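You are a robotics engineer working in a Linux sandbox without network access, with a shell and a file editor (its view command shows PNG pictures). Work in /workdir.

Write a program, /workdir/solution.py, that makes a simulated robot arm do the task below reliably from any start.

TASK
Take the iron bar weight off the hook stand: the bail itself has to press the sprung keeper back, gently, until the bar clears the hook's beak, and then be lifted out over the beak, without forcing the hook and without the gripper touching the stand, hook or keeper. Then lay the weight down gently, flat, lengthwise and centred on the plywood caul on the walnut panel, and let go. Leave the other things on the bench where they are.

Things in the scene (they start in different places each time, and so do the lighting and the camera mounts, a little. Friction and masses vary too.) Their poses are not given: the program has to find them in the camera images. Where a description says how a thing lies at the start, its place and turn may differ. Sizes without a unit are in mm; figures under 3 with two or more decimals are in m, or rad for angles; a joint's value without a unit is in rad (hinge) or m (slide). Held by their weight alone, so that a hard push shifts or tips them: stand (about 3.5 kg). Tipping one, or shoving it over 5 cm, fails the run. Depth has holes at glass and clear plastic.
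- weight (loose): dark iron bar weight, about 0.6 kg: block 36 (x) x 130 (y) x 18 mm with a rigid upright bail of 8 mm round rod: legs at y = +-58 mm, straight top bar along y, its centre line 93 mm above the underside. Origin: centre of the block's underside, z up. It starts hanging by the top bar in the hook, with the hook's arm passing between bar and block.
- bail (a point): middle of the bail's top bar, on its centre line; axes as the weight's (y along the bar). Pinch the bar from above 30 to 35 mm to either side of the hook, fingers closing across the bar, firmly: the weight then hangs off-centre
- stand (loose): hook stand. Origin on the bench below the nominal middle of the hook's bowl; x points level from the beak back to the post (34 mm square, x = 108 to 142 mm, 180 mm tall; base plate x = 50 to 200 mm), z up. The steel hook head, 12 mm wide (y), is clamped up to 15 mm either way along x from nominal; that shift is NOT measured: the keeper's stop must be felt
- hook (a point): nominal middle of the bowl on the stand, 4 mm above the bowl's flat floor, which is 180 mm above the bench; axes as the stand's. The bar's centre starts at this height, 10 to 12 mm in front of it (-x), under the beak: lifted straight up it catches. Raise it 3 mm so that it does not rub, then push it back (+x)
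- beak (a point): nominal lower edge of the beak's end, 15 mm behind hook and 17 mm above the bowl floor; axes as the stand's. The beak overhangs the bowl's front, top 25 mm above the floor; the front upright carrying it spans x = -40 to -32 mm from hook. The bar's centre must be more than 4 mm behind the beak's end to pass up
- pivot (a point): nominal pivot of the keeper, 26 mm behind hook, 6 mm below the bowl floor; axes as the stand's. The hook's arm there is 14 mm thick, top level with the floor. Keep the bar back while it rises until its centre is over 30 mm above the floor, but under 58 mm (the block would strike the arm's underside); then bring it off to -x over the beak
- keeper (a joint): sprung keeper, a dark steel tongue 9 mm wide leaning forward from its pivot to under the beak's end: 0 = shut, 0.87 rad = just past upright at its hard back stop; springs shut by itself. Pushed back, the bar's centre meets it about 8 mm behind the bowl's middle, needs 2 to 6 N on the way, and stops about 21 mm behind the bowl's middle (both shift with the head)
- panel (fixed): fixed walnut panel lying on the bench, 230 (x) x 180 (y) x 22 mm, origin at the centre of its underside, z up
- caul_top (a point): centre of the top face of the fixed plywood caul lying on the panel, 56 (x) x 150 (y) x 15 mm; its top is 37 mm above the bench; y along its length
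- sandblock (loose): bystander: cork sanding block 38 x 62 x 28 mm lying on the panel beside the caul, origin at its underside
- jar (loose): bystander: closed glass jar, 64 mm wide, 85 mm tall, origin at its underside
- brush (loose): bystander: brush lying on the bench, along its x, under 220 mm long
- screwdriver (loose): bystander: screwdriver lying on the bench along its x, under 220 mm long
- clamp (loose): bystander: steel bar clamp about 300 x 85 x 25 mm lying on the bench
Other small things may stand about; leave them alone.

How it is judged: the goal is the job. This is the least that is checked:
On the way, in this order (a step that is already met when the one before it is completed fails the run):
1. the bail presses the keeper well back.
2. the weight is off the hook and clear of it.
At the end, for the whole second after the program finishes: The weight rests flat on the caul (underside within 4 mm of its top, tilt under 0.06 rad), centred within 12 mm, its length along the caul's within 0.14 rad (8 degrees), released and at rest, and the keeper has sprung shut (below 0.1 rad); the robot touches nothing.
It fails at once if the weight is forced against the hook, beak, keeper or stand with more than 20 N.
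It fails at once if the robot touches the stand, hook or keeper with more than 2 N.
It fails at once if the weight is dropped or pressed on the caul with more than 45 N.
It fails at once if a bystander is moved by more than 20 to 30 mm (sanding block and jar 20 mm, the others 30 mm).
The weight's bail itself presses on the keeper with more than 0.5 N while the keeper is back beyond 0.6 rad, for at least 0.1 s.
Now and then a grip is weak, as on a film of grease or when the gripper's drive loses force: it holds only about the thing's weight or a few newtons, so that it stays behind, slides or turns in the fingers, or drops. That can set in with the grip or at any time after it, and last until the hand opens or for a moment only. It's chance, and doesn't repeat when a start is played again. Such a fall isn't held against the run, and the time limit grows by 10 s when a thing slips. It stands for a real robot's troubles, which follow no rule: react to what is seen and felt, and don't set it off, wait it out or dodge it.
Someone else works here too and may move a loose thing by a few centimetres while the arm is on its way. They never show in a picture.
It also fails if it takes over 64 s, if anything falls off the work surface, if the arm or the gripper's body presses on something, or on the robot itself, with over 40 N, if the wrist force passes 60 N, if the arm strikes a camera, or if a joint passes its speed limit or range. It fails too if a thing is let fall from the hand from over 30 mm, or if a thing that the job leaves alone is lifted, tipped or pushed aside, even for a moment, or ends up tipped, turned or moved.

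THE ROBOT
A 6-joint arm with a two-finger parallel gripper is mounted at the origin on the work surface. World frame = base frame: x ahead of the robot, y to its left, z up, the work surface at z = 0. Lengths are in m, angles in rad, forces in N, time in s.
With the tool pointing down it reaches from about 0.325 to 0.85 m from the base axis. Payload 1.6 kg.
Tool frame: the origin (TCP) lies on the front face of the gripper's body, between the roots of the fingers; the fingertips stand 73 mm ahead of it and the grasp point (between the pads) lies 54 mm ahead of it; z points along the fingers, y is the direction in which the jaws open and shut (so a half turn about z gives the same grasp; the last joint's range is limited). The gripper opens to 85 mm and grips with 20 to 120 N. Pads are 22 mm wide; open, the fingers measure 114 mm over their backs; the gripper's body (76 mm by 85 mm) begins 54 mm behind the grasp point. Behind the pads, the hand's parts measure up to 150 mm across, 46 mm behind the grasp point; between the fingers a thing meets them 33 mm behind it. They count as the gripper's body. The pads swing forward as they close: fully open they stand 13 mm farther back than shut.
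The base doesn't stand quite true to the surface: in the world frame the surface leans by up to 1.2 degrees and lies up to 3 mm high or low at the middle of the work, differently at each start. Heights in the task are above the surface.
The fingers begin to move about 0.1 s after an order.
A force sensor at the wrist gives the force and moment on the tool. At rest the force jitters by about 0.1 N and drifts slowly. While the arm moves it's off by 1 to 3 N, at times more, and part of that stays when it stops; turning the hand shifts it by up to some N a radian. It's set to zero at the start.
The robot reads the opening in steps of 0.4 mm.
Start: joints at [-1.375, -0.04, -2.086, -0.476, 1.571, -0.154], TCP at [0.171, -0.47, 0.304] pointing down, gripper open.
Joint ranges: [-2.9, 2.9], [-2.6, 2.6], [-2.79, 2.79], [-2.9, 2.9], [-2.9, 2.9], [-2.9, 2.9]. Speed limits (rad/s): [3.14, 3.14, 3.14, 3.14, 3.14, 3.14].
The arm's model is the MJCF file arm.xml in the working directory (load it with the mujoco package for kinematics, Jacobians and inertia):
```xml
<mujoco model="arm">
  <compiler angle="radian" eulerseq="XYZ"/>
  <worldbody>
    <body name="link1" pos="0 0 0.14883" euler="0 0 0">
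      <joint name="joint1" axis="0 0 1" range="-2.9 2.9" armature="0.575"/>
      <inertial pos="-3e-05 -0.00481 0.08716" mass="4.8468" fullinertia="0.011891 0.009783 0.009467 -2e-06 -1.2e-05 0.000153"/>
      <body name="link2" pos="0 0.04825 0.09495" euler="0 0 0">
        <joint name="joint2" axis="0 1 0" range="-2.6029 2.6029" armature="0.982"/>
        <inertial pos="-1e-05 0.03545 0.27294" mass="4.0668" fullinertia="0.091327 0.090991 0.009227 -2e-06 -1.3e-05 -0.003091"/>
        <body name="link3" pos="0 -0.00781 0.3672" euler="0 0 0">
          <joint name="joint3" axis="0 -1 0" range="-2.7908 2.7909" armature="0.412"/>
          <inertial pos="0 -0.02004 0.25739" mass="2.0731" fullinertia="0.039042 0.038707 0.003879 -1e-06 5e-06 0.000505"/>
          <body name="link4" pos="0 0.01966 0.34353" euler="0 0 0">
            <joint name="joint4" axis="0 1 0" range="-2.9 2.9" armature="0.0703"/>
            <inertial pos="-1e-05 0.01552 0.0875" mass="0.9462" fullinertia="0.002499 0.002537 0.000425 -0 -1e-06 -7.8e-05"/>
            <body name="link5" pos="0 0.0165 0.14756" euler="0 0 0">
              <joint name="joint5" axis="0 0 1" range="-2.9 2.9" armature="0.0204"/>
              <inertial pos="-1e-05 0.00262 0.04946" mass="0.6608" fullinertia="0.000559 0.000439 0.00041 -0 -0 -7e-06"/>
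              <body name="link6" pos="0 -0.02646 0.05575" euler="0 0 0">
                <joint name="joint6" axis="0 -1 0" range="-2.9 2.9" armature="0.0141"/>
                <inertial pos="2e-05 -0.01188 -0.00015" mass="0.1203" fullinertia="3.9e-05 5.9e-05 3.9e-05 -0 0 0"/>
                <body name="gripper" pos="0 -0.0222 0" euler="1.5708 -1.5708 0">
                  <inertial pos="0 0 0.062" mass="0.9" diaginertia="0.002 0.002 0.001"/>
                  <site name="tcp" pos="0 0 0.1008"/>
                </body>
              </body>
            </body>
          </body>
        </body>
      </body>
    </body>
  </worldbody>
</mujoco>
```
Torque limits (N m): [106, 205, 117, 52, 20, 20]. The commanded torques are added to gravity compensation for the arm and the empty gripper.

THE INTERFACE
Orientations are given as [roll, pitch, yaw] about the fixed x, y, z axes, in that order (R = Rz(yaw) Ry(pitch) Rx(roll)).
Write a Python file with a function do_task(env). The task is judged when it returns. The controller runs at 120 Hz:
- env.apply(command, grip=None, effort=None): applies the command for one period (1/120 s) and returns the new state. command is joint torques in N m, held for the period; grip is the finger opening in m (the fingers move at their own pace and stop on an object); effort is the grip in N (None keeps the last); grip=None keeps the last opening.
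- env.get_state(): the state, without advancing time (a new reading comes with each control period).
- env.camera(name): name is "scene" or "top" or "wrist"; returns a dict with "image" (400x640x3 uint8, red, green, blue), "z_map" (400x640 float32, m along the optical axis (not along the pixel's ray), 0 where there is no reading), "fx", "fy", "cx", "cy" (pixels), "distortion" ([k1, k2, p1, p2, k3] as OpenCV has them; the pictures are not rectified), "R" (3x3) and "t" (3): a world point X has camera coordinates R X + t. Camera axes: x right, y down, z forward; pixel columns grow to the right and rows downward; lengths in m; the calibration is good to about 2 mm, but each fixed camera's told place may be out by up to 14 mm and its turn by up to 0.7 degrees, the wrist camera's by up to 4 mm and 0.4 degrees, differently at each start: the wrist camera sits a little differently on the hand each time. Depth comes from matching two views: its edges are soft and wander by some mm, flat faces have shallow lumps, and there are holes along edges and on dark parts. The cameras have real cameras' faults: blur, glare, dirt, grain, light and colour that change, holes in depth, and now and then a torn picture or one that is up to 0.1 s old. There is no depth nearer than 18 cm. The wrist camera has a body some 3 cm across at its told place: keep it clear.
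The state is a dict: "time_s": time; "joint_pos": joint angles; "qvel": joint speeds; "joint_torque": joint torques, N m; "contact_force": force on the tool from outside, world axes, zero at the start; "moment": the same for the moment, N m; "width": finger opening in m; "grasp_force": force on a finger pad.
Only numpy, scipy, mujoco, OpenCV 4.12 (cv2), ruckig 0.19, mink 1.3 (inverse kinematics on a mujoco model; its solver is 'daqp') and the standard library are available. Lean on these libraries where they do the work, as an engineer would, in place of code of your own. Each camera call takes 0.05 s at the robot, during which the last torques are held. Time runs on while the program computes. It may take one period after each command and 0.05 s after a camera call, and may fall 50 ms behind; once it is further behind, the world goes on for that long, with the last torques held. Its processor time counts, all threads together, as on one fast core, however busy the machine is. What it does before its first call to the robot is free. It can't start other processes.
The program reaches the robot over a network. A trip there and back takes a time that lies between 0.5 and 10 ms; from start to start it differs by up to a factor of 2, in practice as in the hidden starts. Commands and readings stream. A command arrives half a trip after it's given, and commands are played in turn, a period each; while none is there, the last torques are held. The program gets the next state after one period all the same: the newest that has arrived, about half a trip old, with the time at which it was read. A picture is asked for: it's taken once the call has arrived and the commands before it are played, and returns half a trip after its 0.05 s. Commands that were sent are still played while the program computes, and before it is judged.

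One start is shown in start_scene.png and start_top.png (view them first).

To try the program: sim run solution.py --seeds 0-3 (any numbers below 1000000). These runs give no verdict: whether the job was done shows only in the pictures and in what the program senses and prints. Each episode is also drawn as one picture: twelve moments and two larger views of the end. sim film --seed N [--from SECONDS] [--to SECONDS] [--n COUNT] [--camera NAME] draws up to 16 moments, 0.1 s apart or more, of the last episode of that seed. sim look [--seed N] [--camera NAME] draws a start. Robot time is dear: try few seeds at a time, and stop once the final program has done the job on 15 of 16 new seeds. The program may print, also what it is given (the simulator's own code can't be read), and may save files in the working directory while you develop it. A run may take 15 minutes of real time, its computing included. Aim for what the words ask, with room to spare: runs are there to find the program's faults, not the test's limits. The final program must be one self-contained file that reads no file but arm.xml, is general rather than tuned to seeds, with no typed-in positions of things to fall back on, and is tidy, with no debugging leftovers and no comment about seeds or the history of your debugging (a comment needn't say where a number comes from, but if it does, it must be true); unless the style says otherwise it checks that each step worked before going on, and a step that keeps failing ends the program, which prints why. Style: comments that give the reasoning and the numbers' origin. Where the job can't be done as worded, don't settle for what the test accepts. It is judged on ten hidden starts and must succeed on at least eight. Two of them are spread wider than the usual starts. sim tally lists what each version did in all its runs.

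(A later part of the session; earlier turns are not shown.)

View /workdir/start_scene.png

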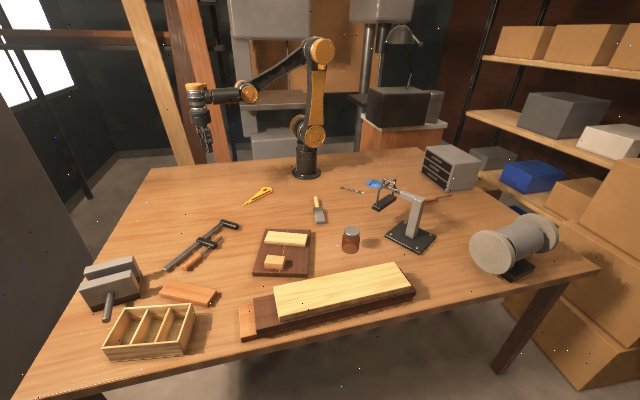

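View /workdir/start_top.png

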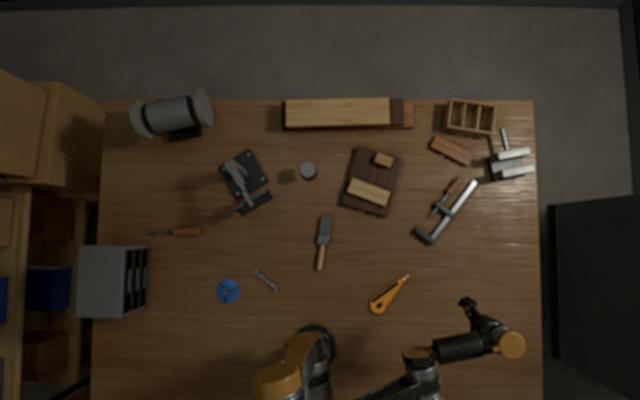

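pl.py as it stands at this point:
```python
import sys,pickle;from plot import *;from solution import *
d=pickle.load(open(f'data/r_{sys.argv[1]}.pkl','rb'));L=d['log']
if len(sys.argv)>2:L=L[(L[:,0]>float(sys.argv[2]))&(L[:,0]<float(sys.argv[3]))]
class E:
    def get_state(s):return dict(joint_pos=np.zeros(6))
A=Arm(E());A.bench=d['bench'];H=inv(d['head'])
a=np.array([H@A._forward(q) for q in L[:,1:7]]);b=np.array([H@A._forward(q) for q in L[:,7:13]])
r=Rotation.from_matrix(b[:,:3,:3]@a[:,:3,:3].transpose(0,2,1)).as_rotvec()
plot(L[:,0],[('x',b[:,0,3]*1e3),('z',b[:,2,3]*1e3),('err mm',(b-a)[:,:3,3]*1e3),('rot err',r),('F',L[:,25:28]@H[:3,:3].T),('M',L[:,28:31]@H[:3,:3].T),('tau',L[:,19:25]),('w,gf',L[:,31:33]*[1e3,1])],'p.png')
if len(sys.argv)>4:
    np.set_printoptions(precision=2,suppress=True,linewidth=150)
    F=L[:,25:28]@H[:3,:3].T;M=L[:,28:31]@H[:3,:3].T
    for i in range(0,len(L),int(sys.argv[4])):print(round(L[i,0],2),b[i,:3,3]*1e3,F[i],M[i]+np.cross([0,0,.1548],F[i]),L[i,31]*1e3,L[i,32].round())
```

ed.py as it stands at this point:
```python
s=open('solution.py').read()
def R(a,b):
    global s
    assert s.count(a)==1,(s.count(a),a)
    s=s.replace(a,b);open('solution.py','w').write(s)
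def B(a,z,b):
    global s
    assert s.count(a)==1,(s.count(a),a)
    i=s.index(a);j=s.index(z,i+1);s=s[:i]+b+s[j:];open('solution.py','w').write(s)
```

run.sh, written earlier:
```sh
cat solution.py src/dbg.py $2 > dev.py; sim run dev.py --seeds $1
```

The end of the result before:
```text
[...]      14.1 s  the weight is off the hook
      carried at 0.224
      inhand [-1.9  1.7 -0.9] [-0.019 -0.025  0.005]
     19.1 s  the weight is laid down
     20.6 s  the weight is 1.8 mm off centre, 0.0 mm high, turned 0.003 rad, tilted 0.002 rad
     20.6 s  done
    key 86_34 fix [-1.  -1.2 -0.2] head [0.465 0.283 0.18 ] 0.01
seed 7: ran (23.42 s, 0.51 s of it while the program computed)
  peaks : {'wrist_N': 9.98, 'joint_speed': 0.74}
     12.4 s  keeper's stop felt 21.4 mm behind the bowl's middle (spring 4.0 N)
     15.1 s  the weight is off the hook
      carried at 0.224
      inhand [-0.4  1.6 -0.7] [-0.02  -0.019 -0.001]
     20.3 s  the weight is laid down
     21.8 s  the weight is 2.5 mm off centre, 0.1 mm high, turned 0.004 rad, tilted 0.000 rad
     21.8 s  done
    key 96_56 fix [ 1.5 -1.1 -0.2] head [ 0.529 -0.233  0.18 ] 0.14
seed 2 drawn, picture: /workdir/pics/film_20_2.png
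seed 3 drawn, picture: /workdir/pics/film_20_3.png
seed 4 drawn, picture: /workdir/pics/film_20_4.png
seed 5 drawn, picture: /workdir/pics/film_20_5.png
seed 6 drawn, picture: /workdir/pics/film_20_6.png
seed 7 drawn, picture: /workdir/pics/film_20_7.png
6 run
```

```bash
cd /workdir; python pl.py 80_55 8.5 13 8; cp p.png p2.png; python pl.py 103_74 9.5 25
```

View /workdir/p.png

```text
8.51 [ -0.8  -33.48  51.92] [ 0.29 -0.16  0.68] [0.03 0.04 0.  ] 34.02 0.0
8.57 [ -0.85 -33.56  46.63] [ 0.6  -0.08  0.14] [0.01 0.1  0.  ] 34.02 0.0
8.64 [ -0.87 -33.63  41.34] [0.02 0.26 0.26] [-0.04  0.01  0.  ] 34.02 0.0
8.71 [ -0.9  -33.66  36.  ] [0.14 0.21 0.22] [-0.03  0.03  0.01] 34.02 0.0
8.78 [ -0.86 -33.58  30.66] [-0.17  0.43 -0.07] [-0.06 -0.03  0.  ] 34.02 0.0
8.84 [ -0.84 -33.53  25.33] [-0.52  0.33  0.07] [-0.05 -0.07 -0.  ] 34.02 0.0
8.91 [ -0.82 -33.53  19.99] [ 0.   -0.34 -0.22] [0.05 0.01 0.  ] 34.02 0.0
8.98 [ -0.8  -33.51  14.68] [ 0.81 -0.33 -0.04] [ 0.05  0.13 -0.01] 34.02 0.0
9.04 [ -0.82 -33.49   9.48] [ 0.68  0.37 -0.28] [-0.05  0.1   0.  ] 34.02 0.0
9.11 [ -0.85 -33.52   5.67] [ 0.56  0.45 -0.56] [-0.07  0.08  0.  ] 34.02 0.0
9.18 [ -0.86 -33.53   4.18] [ 0.2   0.02 -0.23] [-0.    0.03  0.01] 34.02 0.0
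9.24 [ -0.85 -33.57   4.04] [-0.11  0.02 -0.07] [ 0.   -0.02  0.  ] 34.02 0.0
9.31 [ -0.84 -33.56   4.05] [-0.24  0.    0.14] [ 0.   -0.04 -0.  ] 34.02 0.0
9.38 [ -0.84 -33.57   4.05] [-0.23  0.05  0.13] [-0.01 -0.03  0.  ] 34.02 0.0
9.44 [ -0.83 -33.56   4.05] [-0.22  0.08  0.09] [-0.02 -0.04  0.01] 34.02 0.0
9.51 [ -0.84 -33.57   4.04] [ 0.08 -0.04  0.04] [0.   0.01 0.01] 34.02 0.0
9.57 [ -0.84 -33.55   4.04] [ 0.06 -0.05  0.06] [ 0.01  0.   -0.01] 30.618000000000002 0.0
9.64 [ -0.84 -33.57   4.04] [ 0.04  0.04 -0.02] [-0.    0.01 -0.  ] 20.790000000000003 0.0
9.71 [ -0.84 -33.56   4.03] [ 0.04 -0.05 -0.04] [ 0.01 -0.   -0.01] 10.584000000000001 0.0
9.78 [ -0.6  -33.24   4.04] [ 0.8  -0.65  1.15] [ 0.03  0.01 -0.01] 4.5360000000000005 98.0
9.84 [ -0.58 -33.25   4.07] [ 0.04 -0.09  1.37] [0.04 0.03 0.01] 4.5360000000000005 98.0
9.91 [ -0.58 -33.24   4.1 ] [ 0.1  -0.16  1.04] [ 0.04  0.02 -0.  ] 4.5360000000000005 98.0
9.98 [ -0.64 -33.1    4.62] [ 0.5  -0.7  -2.07] [-0.03  0.03 -0.02] 4.5360000000000005 98.0
10.04 [ -0.73 -32.98   5.96] [ 0.08  0.2  -6.62] [-0.27  0.05 -0.01] 4.5360000000000005 98.0
10.11 [ -0.2  -33.23   7.78] [ 0.51  0.26 -5.98] [-0.27  0.07 -0.01] 4.5360000000000005 98.0
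10.18 [ -0.19 -33.18   7.82] [ 0.26  0.24 -6.51] [-0.2   0.06  0.  ] 4.5360000000000005 98.0
10.24 [ -0.19 -33.17   7.82] [ 0.39 -0.2  -6.4 ] [-0.19  0.07 -0.01] 4.5360000000000005 98.0
10.31 [ -0.19 -33.19   7.84] [ 0.3  -0.24 -6.21] [-0.16  0.04 -0.01] 4.5360000000000005 98.0
10.38 [ -0.16 -33.19   7.86] [ 0.28 -0.1  -6.35] [-0.19  0.04 -0.01] 4.5360000000000005 98.0
10.44 [ -0.17 -33.18   7.88] [ 0.21 -0.11 -6.43] [-0.19  0.02 -0.01] 4.5360000000000005 98.0
10.51 [  0.32 -32.57   7.45] [-0.21  1.25 -5.87] [-0.13 -0.02  0.01] 4.5360000000000005 98.0
10.58 [  1.34 -33.54   7.78] [-0.59  0.49 -2.84] [-0.14  0.03  0.03] 4.5360000000000005 98.0
10.64 [  2.43 -33.81   7.39] [-1.06 -0.01 -2.06] [0.01 0.02 0.04] 4.5360000000000005 98.0
10.71 [  3.87 -33.72   7.25] [-1.16  0.22 -1.45] [0.04 0.06 0.05] 4.5360000000000005 98.0
10.78 [  5.62 -33.43   7.33] [-1.05  0.14 -1.6 ] [-0.01  0.06  0.04] 4.5360000000000005 98.0
10.84 [  7.34 -33.02   7.31] [-1.21  0.39 -1.31] [-0.04  0.03  0.05] 4.5360000000000005 98.0
10.91 [  8.44 -32.8    7.18] [-1.49 -0.23 -1.31] [0.02 0.1  0.08] 4.5360000000000005 98.0
10.98 [  8.43 -32.82   7.2 ] [-1.29 -0.01 -0.87] [0.02 0.06 0.05] 4.5360000000000005 98.0
11.04 [  8.16 -32.71   7.3 ] [ 0.22 -0.29 -1.4 ] [-0.02  0.03  0.  ] 4.5360000000000005 98.0
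11.11 [  6.74 -32.55   7.43] [ 1.02  0.32 -2.63] [-0.05  0.   -0.03] 4.5360000000000005 98.0
11.18 [  4.77 -32.69   7.62] [ 1.08  0.46 -3.39] [-0.08  0.02 -0.03] 4.5360000000000005 98.0
11.24 [  2.73 -32.79   7.67] [ 0.94  0.43 -2.92] [-0.11  0.01 -0.03] 4.5360000000000005 98.0
11.31 [  0.89 -32.76   7.57] [ 0.57  0.4  -3.56] [-0.07  0.01 -0.02] 4.5360000000000005 98.0
11.38 [  0.35 -32.77   7.59] [ 0.53  0.42 -3.06] [-0.08  0.03 -0.02] 4.5360000000000005 98.0
11.44 [  0.35 -32.78   7.58] [ 0.74  0.21 -3.05] [-0.07  0.04 -0.02] 4.5360000000000005 98.0
11.51 [  0.39 -32.83   7.15] [ 0.22  0.12 -1.12] [-0.02  0.01 -0.  ] 4.5360000000000005 98.0
11.58 [  0.42 -32.89   6.57] [-0.09 -0.24  1.38] [0.06 0.   0.01] 4.5360000000000005 98.0
11.64 [  0.46 -32.9    6.65] [-0.03 -0.11  1.16] [0.06 0.03 0.01] 4.5360000000000005 98.0
11.71 [  0.43 -32.84   6.57] [0.1  0.18 0.37] [ 0.03  0.02 -0.  ] 6.804 18.0
11.78 [  0.31 -32.99   6.54] [ 0.17  0.07 -0.14] [-0.01  0.03 -0.  ] 16.632 0.0
11.84 [  0.32 -32.99   6.55] [ 0.11  0.08 -0.27] [-0.01  0.03  0.  ] 26.46 0.0
11.91 [  0.33 -32.99   6.57] [ 0.27  0.02 -0.16] [-0.    0.05 -0.  ] 33.642 0.0
11.98 [  0.32 -33.     6.57] [ 0.25  0.08 -0.23] [-0.01  0.04  0.  ] 34.02 0.0
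12.04 [  0.23 -32.94   6.49] [ 0.36 -0.01  0.03] [ 0.    0.05 -0.01] 34.02 0.0
12.11 [ -0.14 -32.85   6.42] [ 0.19 -0.07 -0.5 ] [ 0.01  0.03 -0.  ] 34.02 0.0
12.18 [ -0.17 -32.75   9.14] [ 0.29 -0.04 -0.51] [ 0.01  0.04 -0.01] 34.02 0.0
12.24 [ -0.14 -32.89  14.87] [-0.12 -0.18 -0.04] [ 0.04 -0.02 -0.  ] 34.02 0.0
12.31 [ -0.13 -32.95  23.17] [-0.49  0.32  0.17] [-0.06 -0.08  0.  ] 34.02 0.0
12.38 [ -0.1  -32.97  33.85] [ 0.1   0.37 -0.46] [-0.05  0.02 -0.  ] 34.02 0.0
12.44 [ -0.04 -32.97  45.61] [ 0.44  0.25 -0.56] [-0.04  0.06 -0.  ] 34.02 0.0
12.51 [  0.02 -32.99  57.01] [ 0.59 -0.16  0.2 ] [ 0.02  0.09 -0.  ] 34.02 0.0
12.58 [  0.04 -33.    66.66] [ 0.52 -0.29  0.59] [ 0.05  0.08 -0.  ] 34.02 0.0
12.64 [  0.04 -33.    73.62] [ 0.47 -0.27  0.53] [ 0.05  0.08 -0.  ] 34.02 0.0
12.71 [  0.07 -32.97  77.93] [0.37 0.54 0.58] [-0.08  0.06 -0.  ] 34.02 0.0
12.78 [  0.09 -32.95  79.66] [0.31 0.1  0.3 ] [-0.02  0.05 -0.  ] 34.02 0.0
12.84 [  0.1  -32.94  79.92] [0.17 0.09 0.11] [-0.01  0.02  0.  ] 34.02 0.0
12.91 [  0.06 -33.03  80.42] [ 0.49  0.21 -0.91] [-0.03  0.08  0.  ] 34.02 0.0
12.98 [  0.07 -33.13  85.56] [ 1.    0.49 -1.28] [-0.08  0.15  0.01] 36.288000000000004 0.0
```

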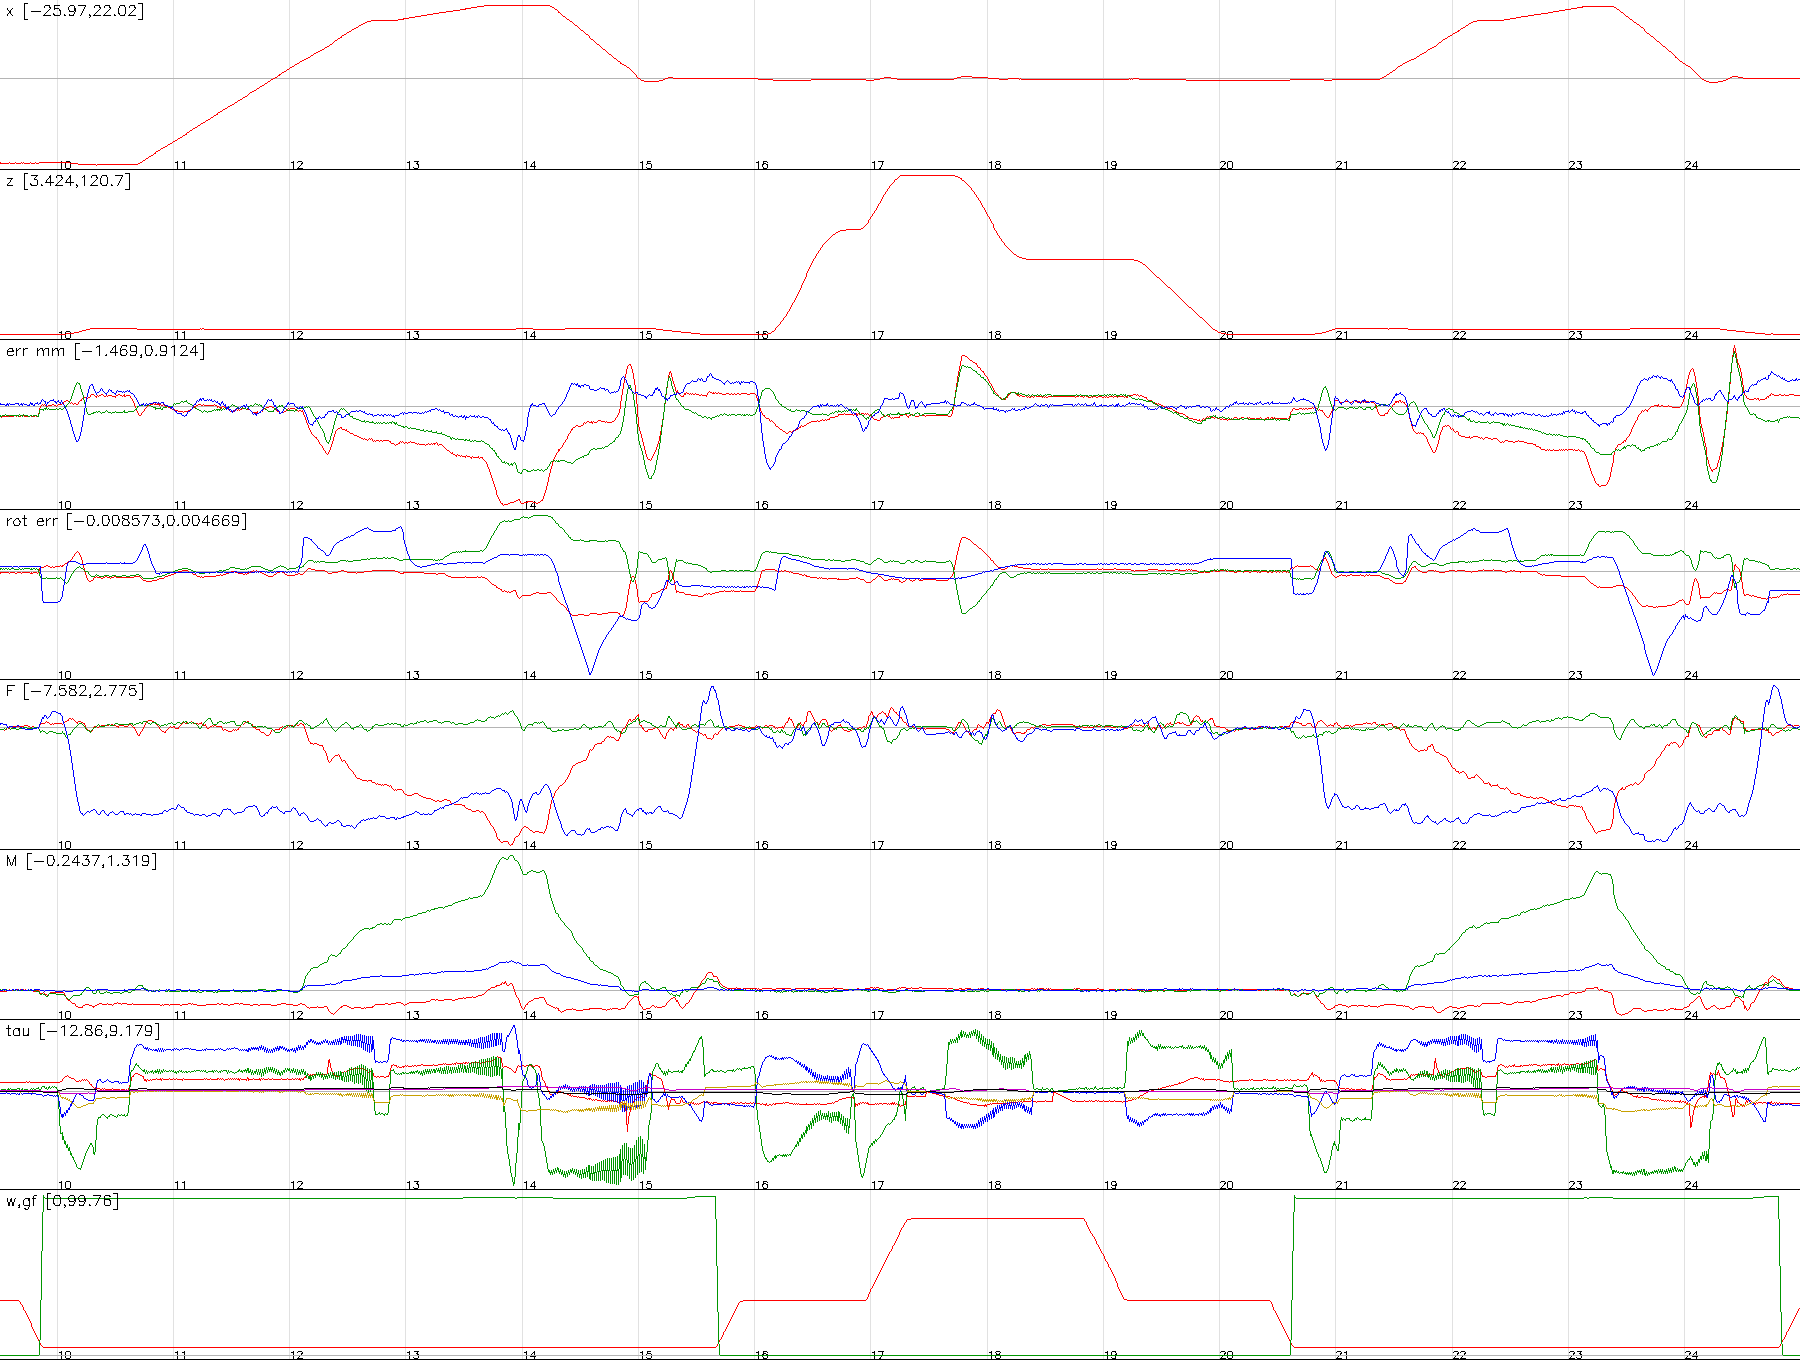

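```bash
cd /workdir; cat > rip.py <<'E'
import pickle,glob,numpy as np,os,sys
for f in sorted(glob.glob('data/r_*'),key=os.path.getmtime)[-int(sys.argv[1]):]:
    L=pickle.load(open(f,'rb'))['log'];o=[]
    for j in range(6):
        x=L[:,19+j];W=np.lib.stride_tricks.sliding_window_view(x,48)[::6];S=abs(np.fft.rfft(W*np.hanning(48),axis=1))[:,7:]/12
        i,k=np.unravel_index(S.argmax(),S.shape);o.append('%.2f@%dHz t%.0f'%(S.max(),(k+7)*2.5,L[i*6,0]))
    print(f,o)
E
python rip.py 8
```

```text
data/r_94_25.pkl ['0.67@17Hz t19', '0.71@17Hz t16', '0.50@17Hz t16', '0.14@17Hz t13', '0.05@20Hz t16', '0.03@17Hz t18']
data/r_114_38.pkl ['0.63@17Hz t2', '0.87@17Hz t31', '0.53@17Hz t25', '0.19@20Hz t12', '0.06@17Hz t5', '0.04@17Hz t18']
data/r_99_55.pkl ['0.76@17Hz t5', '0.82@17Hz t19', '0.49@17Hz t16', '0.16@17Hz t16', '0.06@17Hz t2', '0.03@17Hz t11']
data/r_111_43.pkl ['0.92@17Hz t4', '0.93@17Hz t22', '0.56@17Hz t16', '0.17@17Hz t16', '0.05@17Hz t5', '0.03@17Hz t11']
data/r_80_55.pkl ['0.57@17Hz t22', '0.90@17Hz t13', '0.62@60Hz t13', '0.19@17Hz t22', '0.08@17Hz t5', '0.03@17Hz t11']
data/r_86_34.pkl ['0.43@17Hz t5', '0.73@17Hz t13', '0.61@17Hz t15', '0.17@17Hz t15', '0.05@17Hz t5', '0.03@17Hz t11']
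data/r_96_56.pkl ['0.52@17Hz t5', '0.82@17Hz t21', '0.56@17Hz t16', '0.18@17Hz t16', '0.04@20Hz t6', '0.03@17Hz t21']
data/r_103_74.pkl ['0.78@17Hz t2', '4.68@60Hz t63', '3.13@60Hz t63', '0.91@60Hz t63', '0.05@17Hz t6', '0.03@17Hz t60']
```

```bash
cd /workdir; python - <<'E'
from ed import *
R('''        wanted = (v - self.v) / DT + self.KP * error + self.KD * (self.v - self.state["qvel"])
        self.q, self.v = q, v
''','''        # Damping acts on the mean of two periods; on one alone it excites a 60 Hz buzz.
        lag = self.v - self.state["qvel"]
        wanted = (v - self.v) / DT + self.KP * error + self.KD * (lag + self.lag) / 2
        self.q, self.v, self.lag = q, v, lag
''')
R("        self.integral = np.zeros(6)\n","        self.integral = np.zeros(6)\n        self.lag = np.zeros(6)          # the last period's speed error\n")
B("    def slipped(","        return self.lost() or self.arm.time",'''    def slipped(self):
        """Whether the weight has sunk onto something, or turned until it hangs plumb.

        Pressing the keeper takes up to 40% off the load and swamps the moment, and its
        snapping shut nudges the bar up for about 0.1 s. None of that is a slip.
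        """
        arm = self.arm
        borne = -arm.force[2] > 0.4 * self.load
        off_centre = arm.moment @ arm.aim[:3, 0] / self.full_moment > 0.3
        if borne and (off_centre or self.push() > 1.5):
            self.last_level = arm.time
''')
R("< 0.6 * load * self.held","< 0.4 * load * self.held")
E
sh run.sh 5,8-14 | grep -v -e drawn -e carried -e done -e "laid down"; python rip.py 8
```

```text
seed 5: ran (31.28 s, 0.67 s of it while the program computed)
  peaks : {'wrist_N': 9.53, 'joint_speed': 0.74}
     10.9 s  setback: the grip does not hold (4.1 N, -0.04 N m)
     19.6 s  keeper's stop felt 22.1 mm behind the bowl's middle (spring 3.5 N)
     22.3 s  the weight is off the hook
      inhand [-1.  -0.5 -0.9] [-0.03   0.002 -0.003]
     29.6 s  the weight is 1.1 mm off centre, -0.2 mm high, turned 0.005 rad, tilted 0.000 rad
    key 103_74 fix [-1.1 -4.1  0. ] head [ 0.601 -0.303  0.179] 0.23
seed 8: ran (44.22 s, 1.09 s of it while the program computed)
  peaks : {'wrist_N': 10.16, 'joint_speed': 0.74}
     15.1 s  setback: the keeper's stop was not felt where the beak says it is
     25.6 s  setback: the keeper's stop was not felt where the beak says it is
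     33.1 s  keeper's stop felt 21.7 mm behind the bowl's middle (spring 4.2 N)
     35.8 s  the weight is off the hook
      inhand [-0.8 -1.2 -6.2] [-0.121 -0.007 -0.011]
     42.5 s  the weight is 0.4 mm off centre, -0.2 mm high, turned 0.006 rad, tilted 0.001 rad
    key 108_45 fix [ 1.3 -0.6 -0. ] head [0.521 0.226 0.179] 0.06
seed 9: ran (34.23 s, 1.22 s of it while the program computed)
  peaks : {'wrist_N': 9.72, 'joint_speed': 0.74}
     15.6 s  setback: the keeper's stop was not felt where the beak says it is
     23.1 s  keeper's stop felt 21.4 mm behind the bowl's middle (spring 4.2 N)
     25.8 s  the weight is off the hook
      inhand [-1.2 -1.  -0.9] [-0.019 -0.01   0.002]
     32.5 s  the weight is 1.9 mm off centre, -0.0 mm high, turned 0.002 rad, tilted 0.006 rad
    key 121_52 fix [-1.3 -1.5  0.3] head [ 0.577 -0.234  0.18 ] -0.17
seed 10: ran (40.33 s, 1.15 s of it while the program computed)
  peaks : {'wrist_N': 8.92, 'joint_speed': 0.74}
     15.8 s  setback: the keeper's stop was not felt where the beak says it is
     21.8 s  setback: the grip does not hold (2.6 N, 0.04 N m)
     29.2 s  keeper's stop felt 20.7 mm behind the bowl's middle (spring 4.1 N)
     31.9 s  the weight is off the hook
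      inhand [-0.4 -0.9 -0.8] [-0.015  0.009  0.006]
     38.7 s  the weight is 1.1 mm off centre, -0.0 mm high, turned 0.005 rad, tilted 0.003 rad
    key 90_38 fix [ 3.1  0.8 -0.1] head [0.563 0.258 0.18 ] -0.46
seed 11: ran (29.9 s, 0.86 s of it while the program computed)
  peaks : {'wrist_N': 9.46, 'joint_speed': 0.74}
     10.1 s  setback: the grip does not hold (3.0 N, 0.01 N m)
     18.4 s  keeper's stop felt 21.5 mm behind the bowl's middle (spring 4.1 N)
     21.1 s  the weight is off the hook
      inhand [-0.6 -0.6 -1.1] [-0.026 -0.009 -0.006]
     28.2 s  the weight is 0.6 mm off centre, -0.3 mm high, turned 0.009 rad, tilted 0.001 rad
    key 103_59 fix [-1.   1.5  0. ] head [0.428 0.337 0.179] -0.09
seed 12: ran (23.98 s, 0.7 s of it while the program computed)
  peaks : {'wrist_N': 9.58, 'joint_speed': 0.74}
     13.1 s  keeper's stop felt 21.5 mm behind the bowl's middle (spring 3.8 N)
     15.8 s  the weight is off the hook
      inhand [-1.2 -1.2 -0.7] [-0.018 -0.017 -0.   ]
     22.4 s  the weight is 1.4 mm off centre, 0.1 mm high, turned 0.001 rad, tilted 0.001 rad
    key 86_41 fix [ 0.4 -2.5 -0.1] head [ 0.542 -0.267  0.18 ] 0.16
seed 13: ran (24.04 s, 0.78 s of it while the program computed)
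  peaks : {'wrist_N': 10.32, 'joint_speed': 0.74}
     13.1 s  keeper's stop felt 21.6 mm behind the bowl's middle (spring 4.1 N)
     15.8 s  the weight is off the hook
      inhand [-0.8 -0.6 -1.3] [-0.024  0.005 -0.006]
     22.4 s  the weight is 1.0 mm off centre, -0.2 mm high, turned 0.005 rad, tilted 0.001 rad
    key 115_36 fix [-1.8 -1.5  0.3] head [ 0.491 -0.257  0.18 ] -0.22
seed 14: ran (23.92 s, 0.72 s of it while the program computed)
  peaks : {'wrist_N': 9.22, 'joint_speed': 0.74}
     12.7 s  keeper's stop felt 21.7 mm behind the bowl's middle (spring 4.1 N)
     15.4 s  the weight is off the hook
      inhand [-1.2 -0.8 -1. ] [-0.018 -0.007  0.001]
     22.2 s  the weight is 1.0 mm off centre, -0.2 mm high, turned 0.002 rad, tilted 0.001 rad
    key 118_58 fix [-0.9  0.3  0. ] head [ 0.439 -0.254  0.18 ] -0.29
8 run
data/r_103_74.pkl ['0.74@17Hz t12', '0.85@17Hz t27', '0.53@17Hz t12', '0.15@17Hz t29', '0.07@17Hz t6', '0.04@17Hz t12']
data/r_121_52.pkl ['0.72@17Hz t2', '0.88@17Hz t28', '0.51@17Hz t26', '0.15@17Hz t16', '0.06@17Hz t6', '0.04@17Hz t32']
data/r_90_38.pkl ['0.50@17Hz t4', '0.74@17Hz t16', '0.58@17Hz t33', '0.14@17Hz t22', '0.06@17Hz t5', '0.03@17Hz t28']
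data/r_108_45.pkl ['0.49@17Hz t5', '0.82@17Hz t39', '0.54@17Hz t36', '0.15@17Hz t36', '0.06@17Hz t33', '0.03@17Hz t36']
data/r_86_41.pkl ['0.56@17Hz t15', '0.82@17Hz t14', '0.56@17Hz t17', '0.17@17Hz t17', '0.06@17Hz t2', '0.03@20Hz t16']
data/r_115_36.pkl ['0.70@17Hz t1', '0.78@17Hz t19', '0.51@17Hz t22', '0.14@17Hz t19', '0.07@17Hz t4', '0.04@17Hz t9']
data/r_103_59.pkl ['0.54@17Hz t4', '0.85@17Hz t28', '0.52@17Hz t22', '0.15@17Hz t22', '0.05@22Hz t4', '0.03@17Hz t17']
data/r_118_58.pkl ['1.05@17Hz t4', '0.88@17Hz t19', '0.56@17Hz t16', '0.17@17Hz t16', '0.07@17Hz t4', '0.03@17Hz t17']
```

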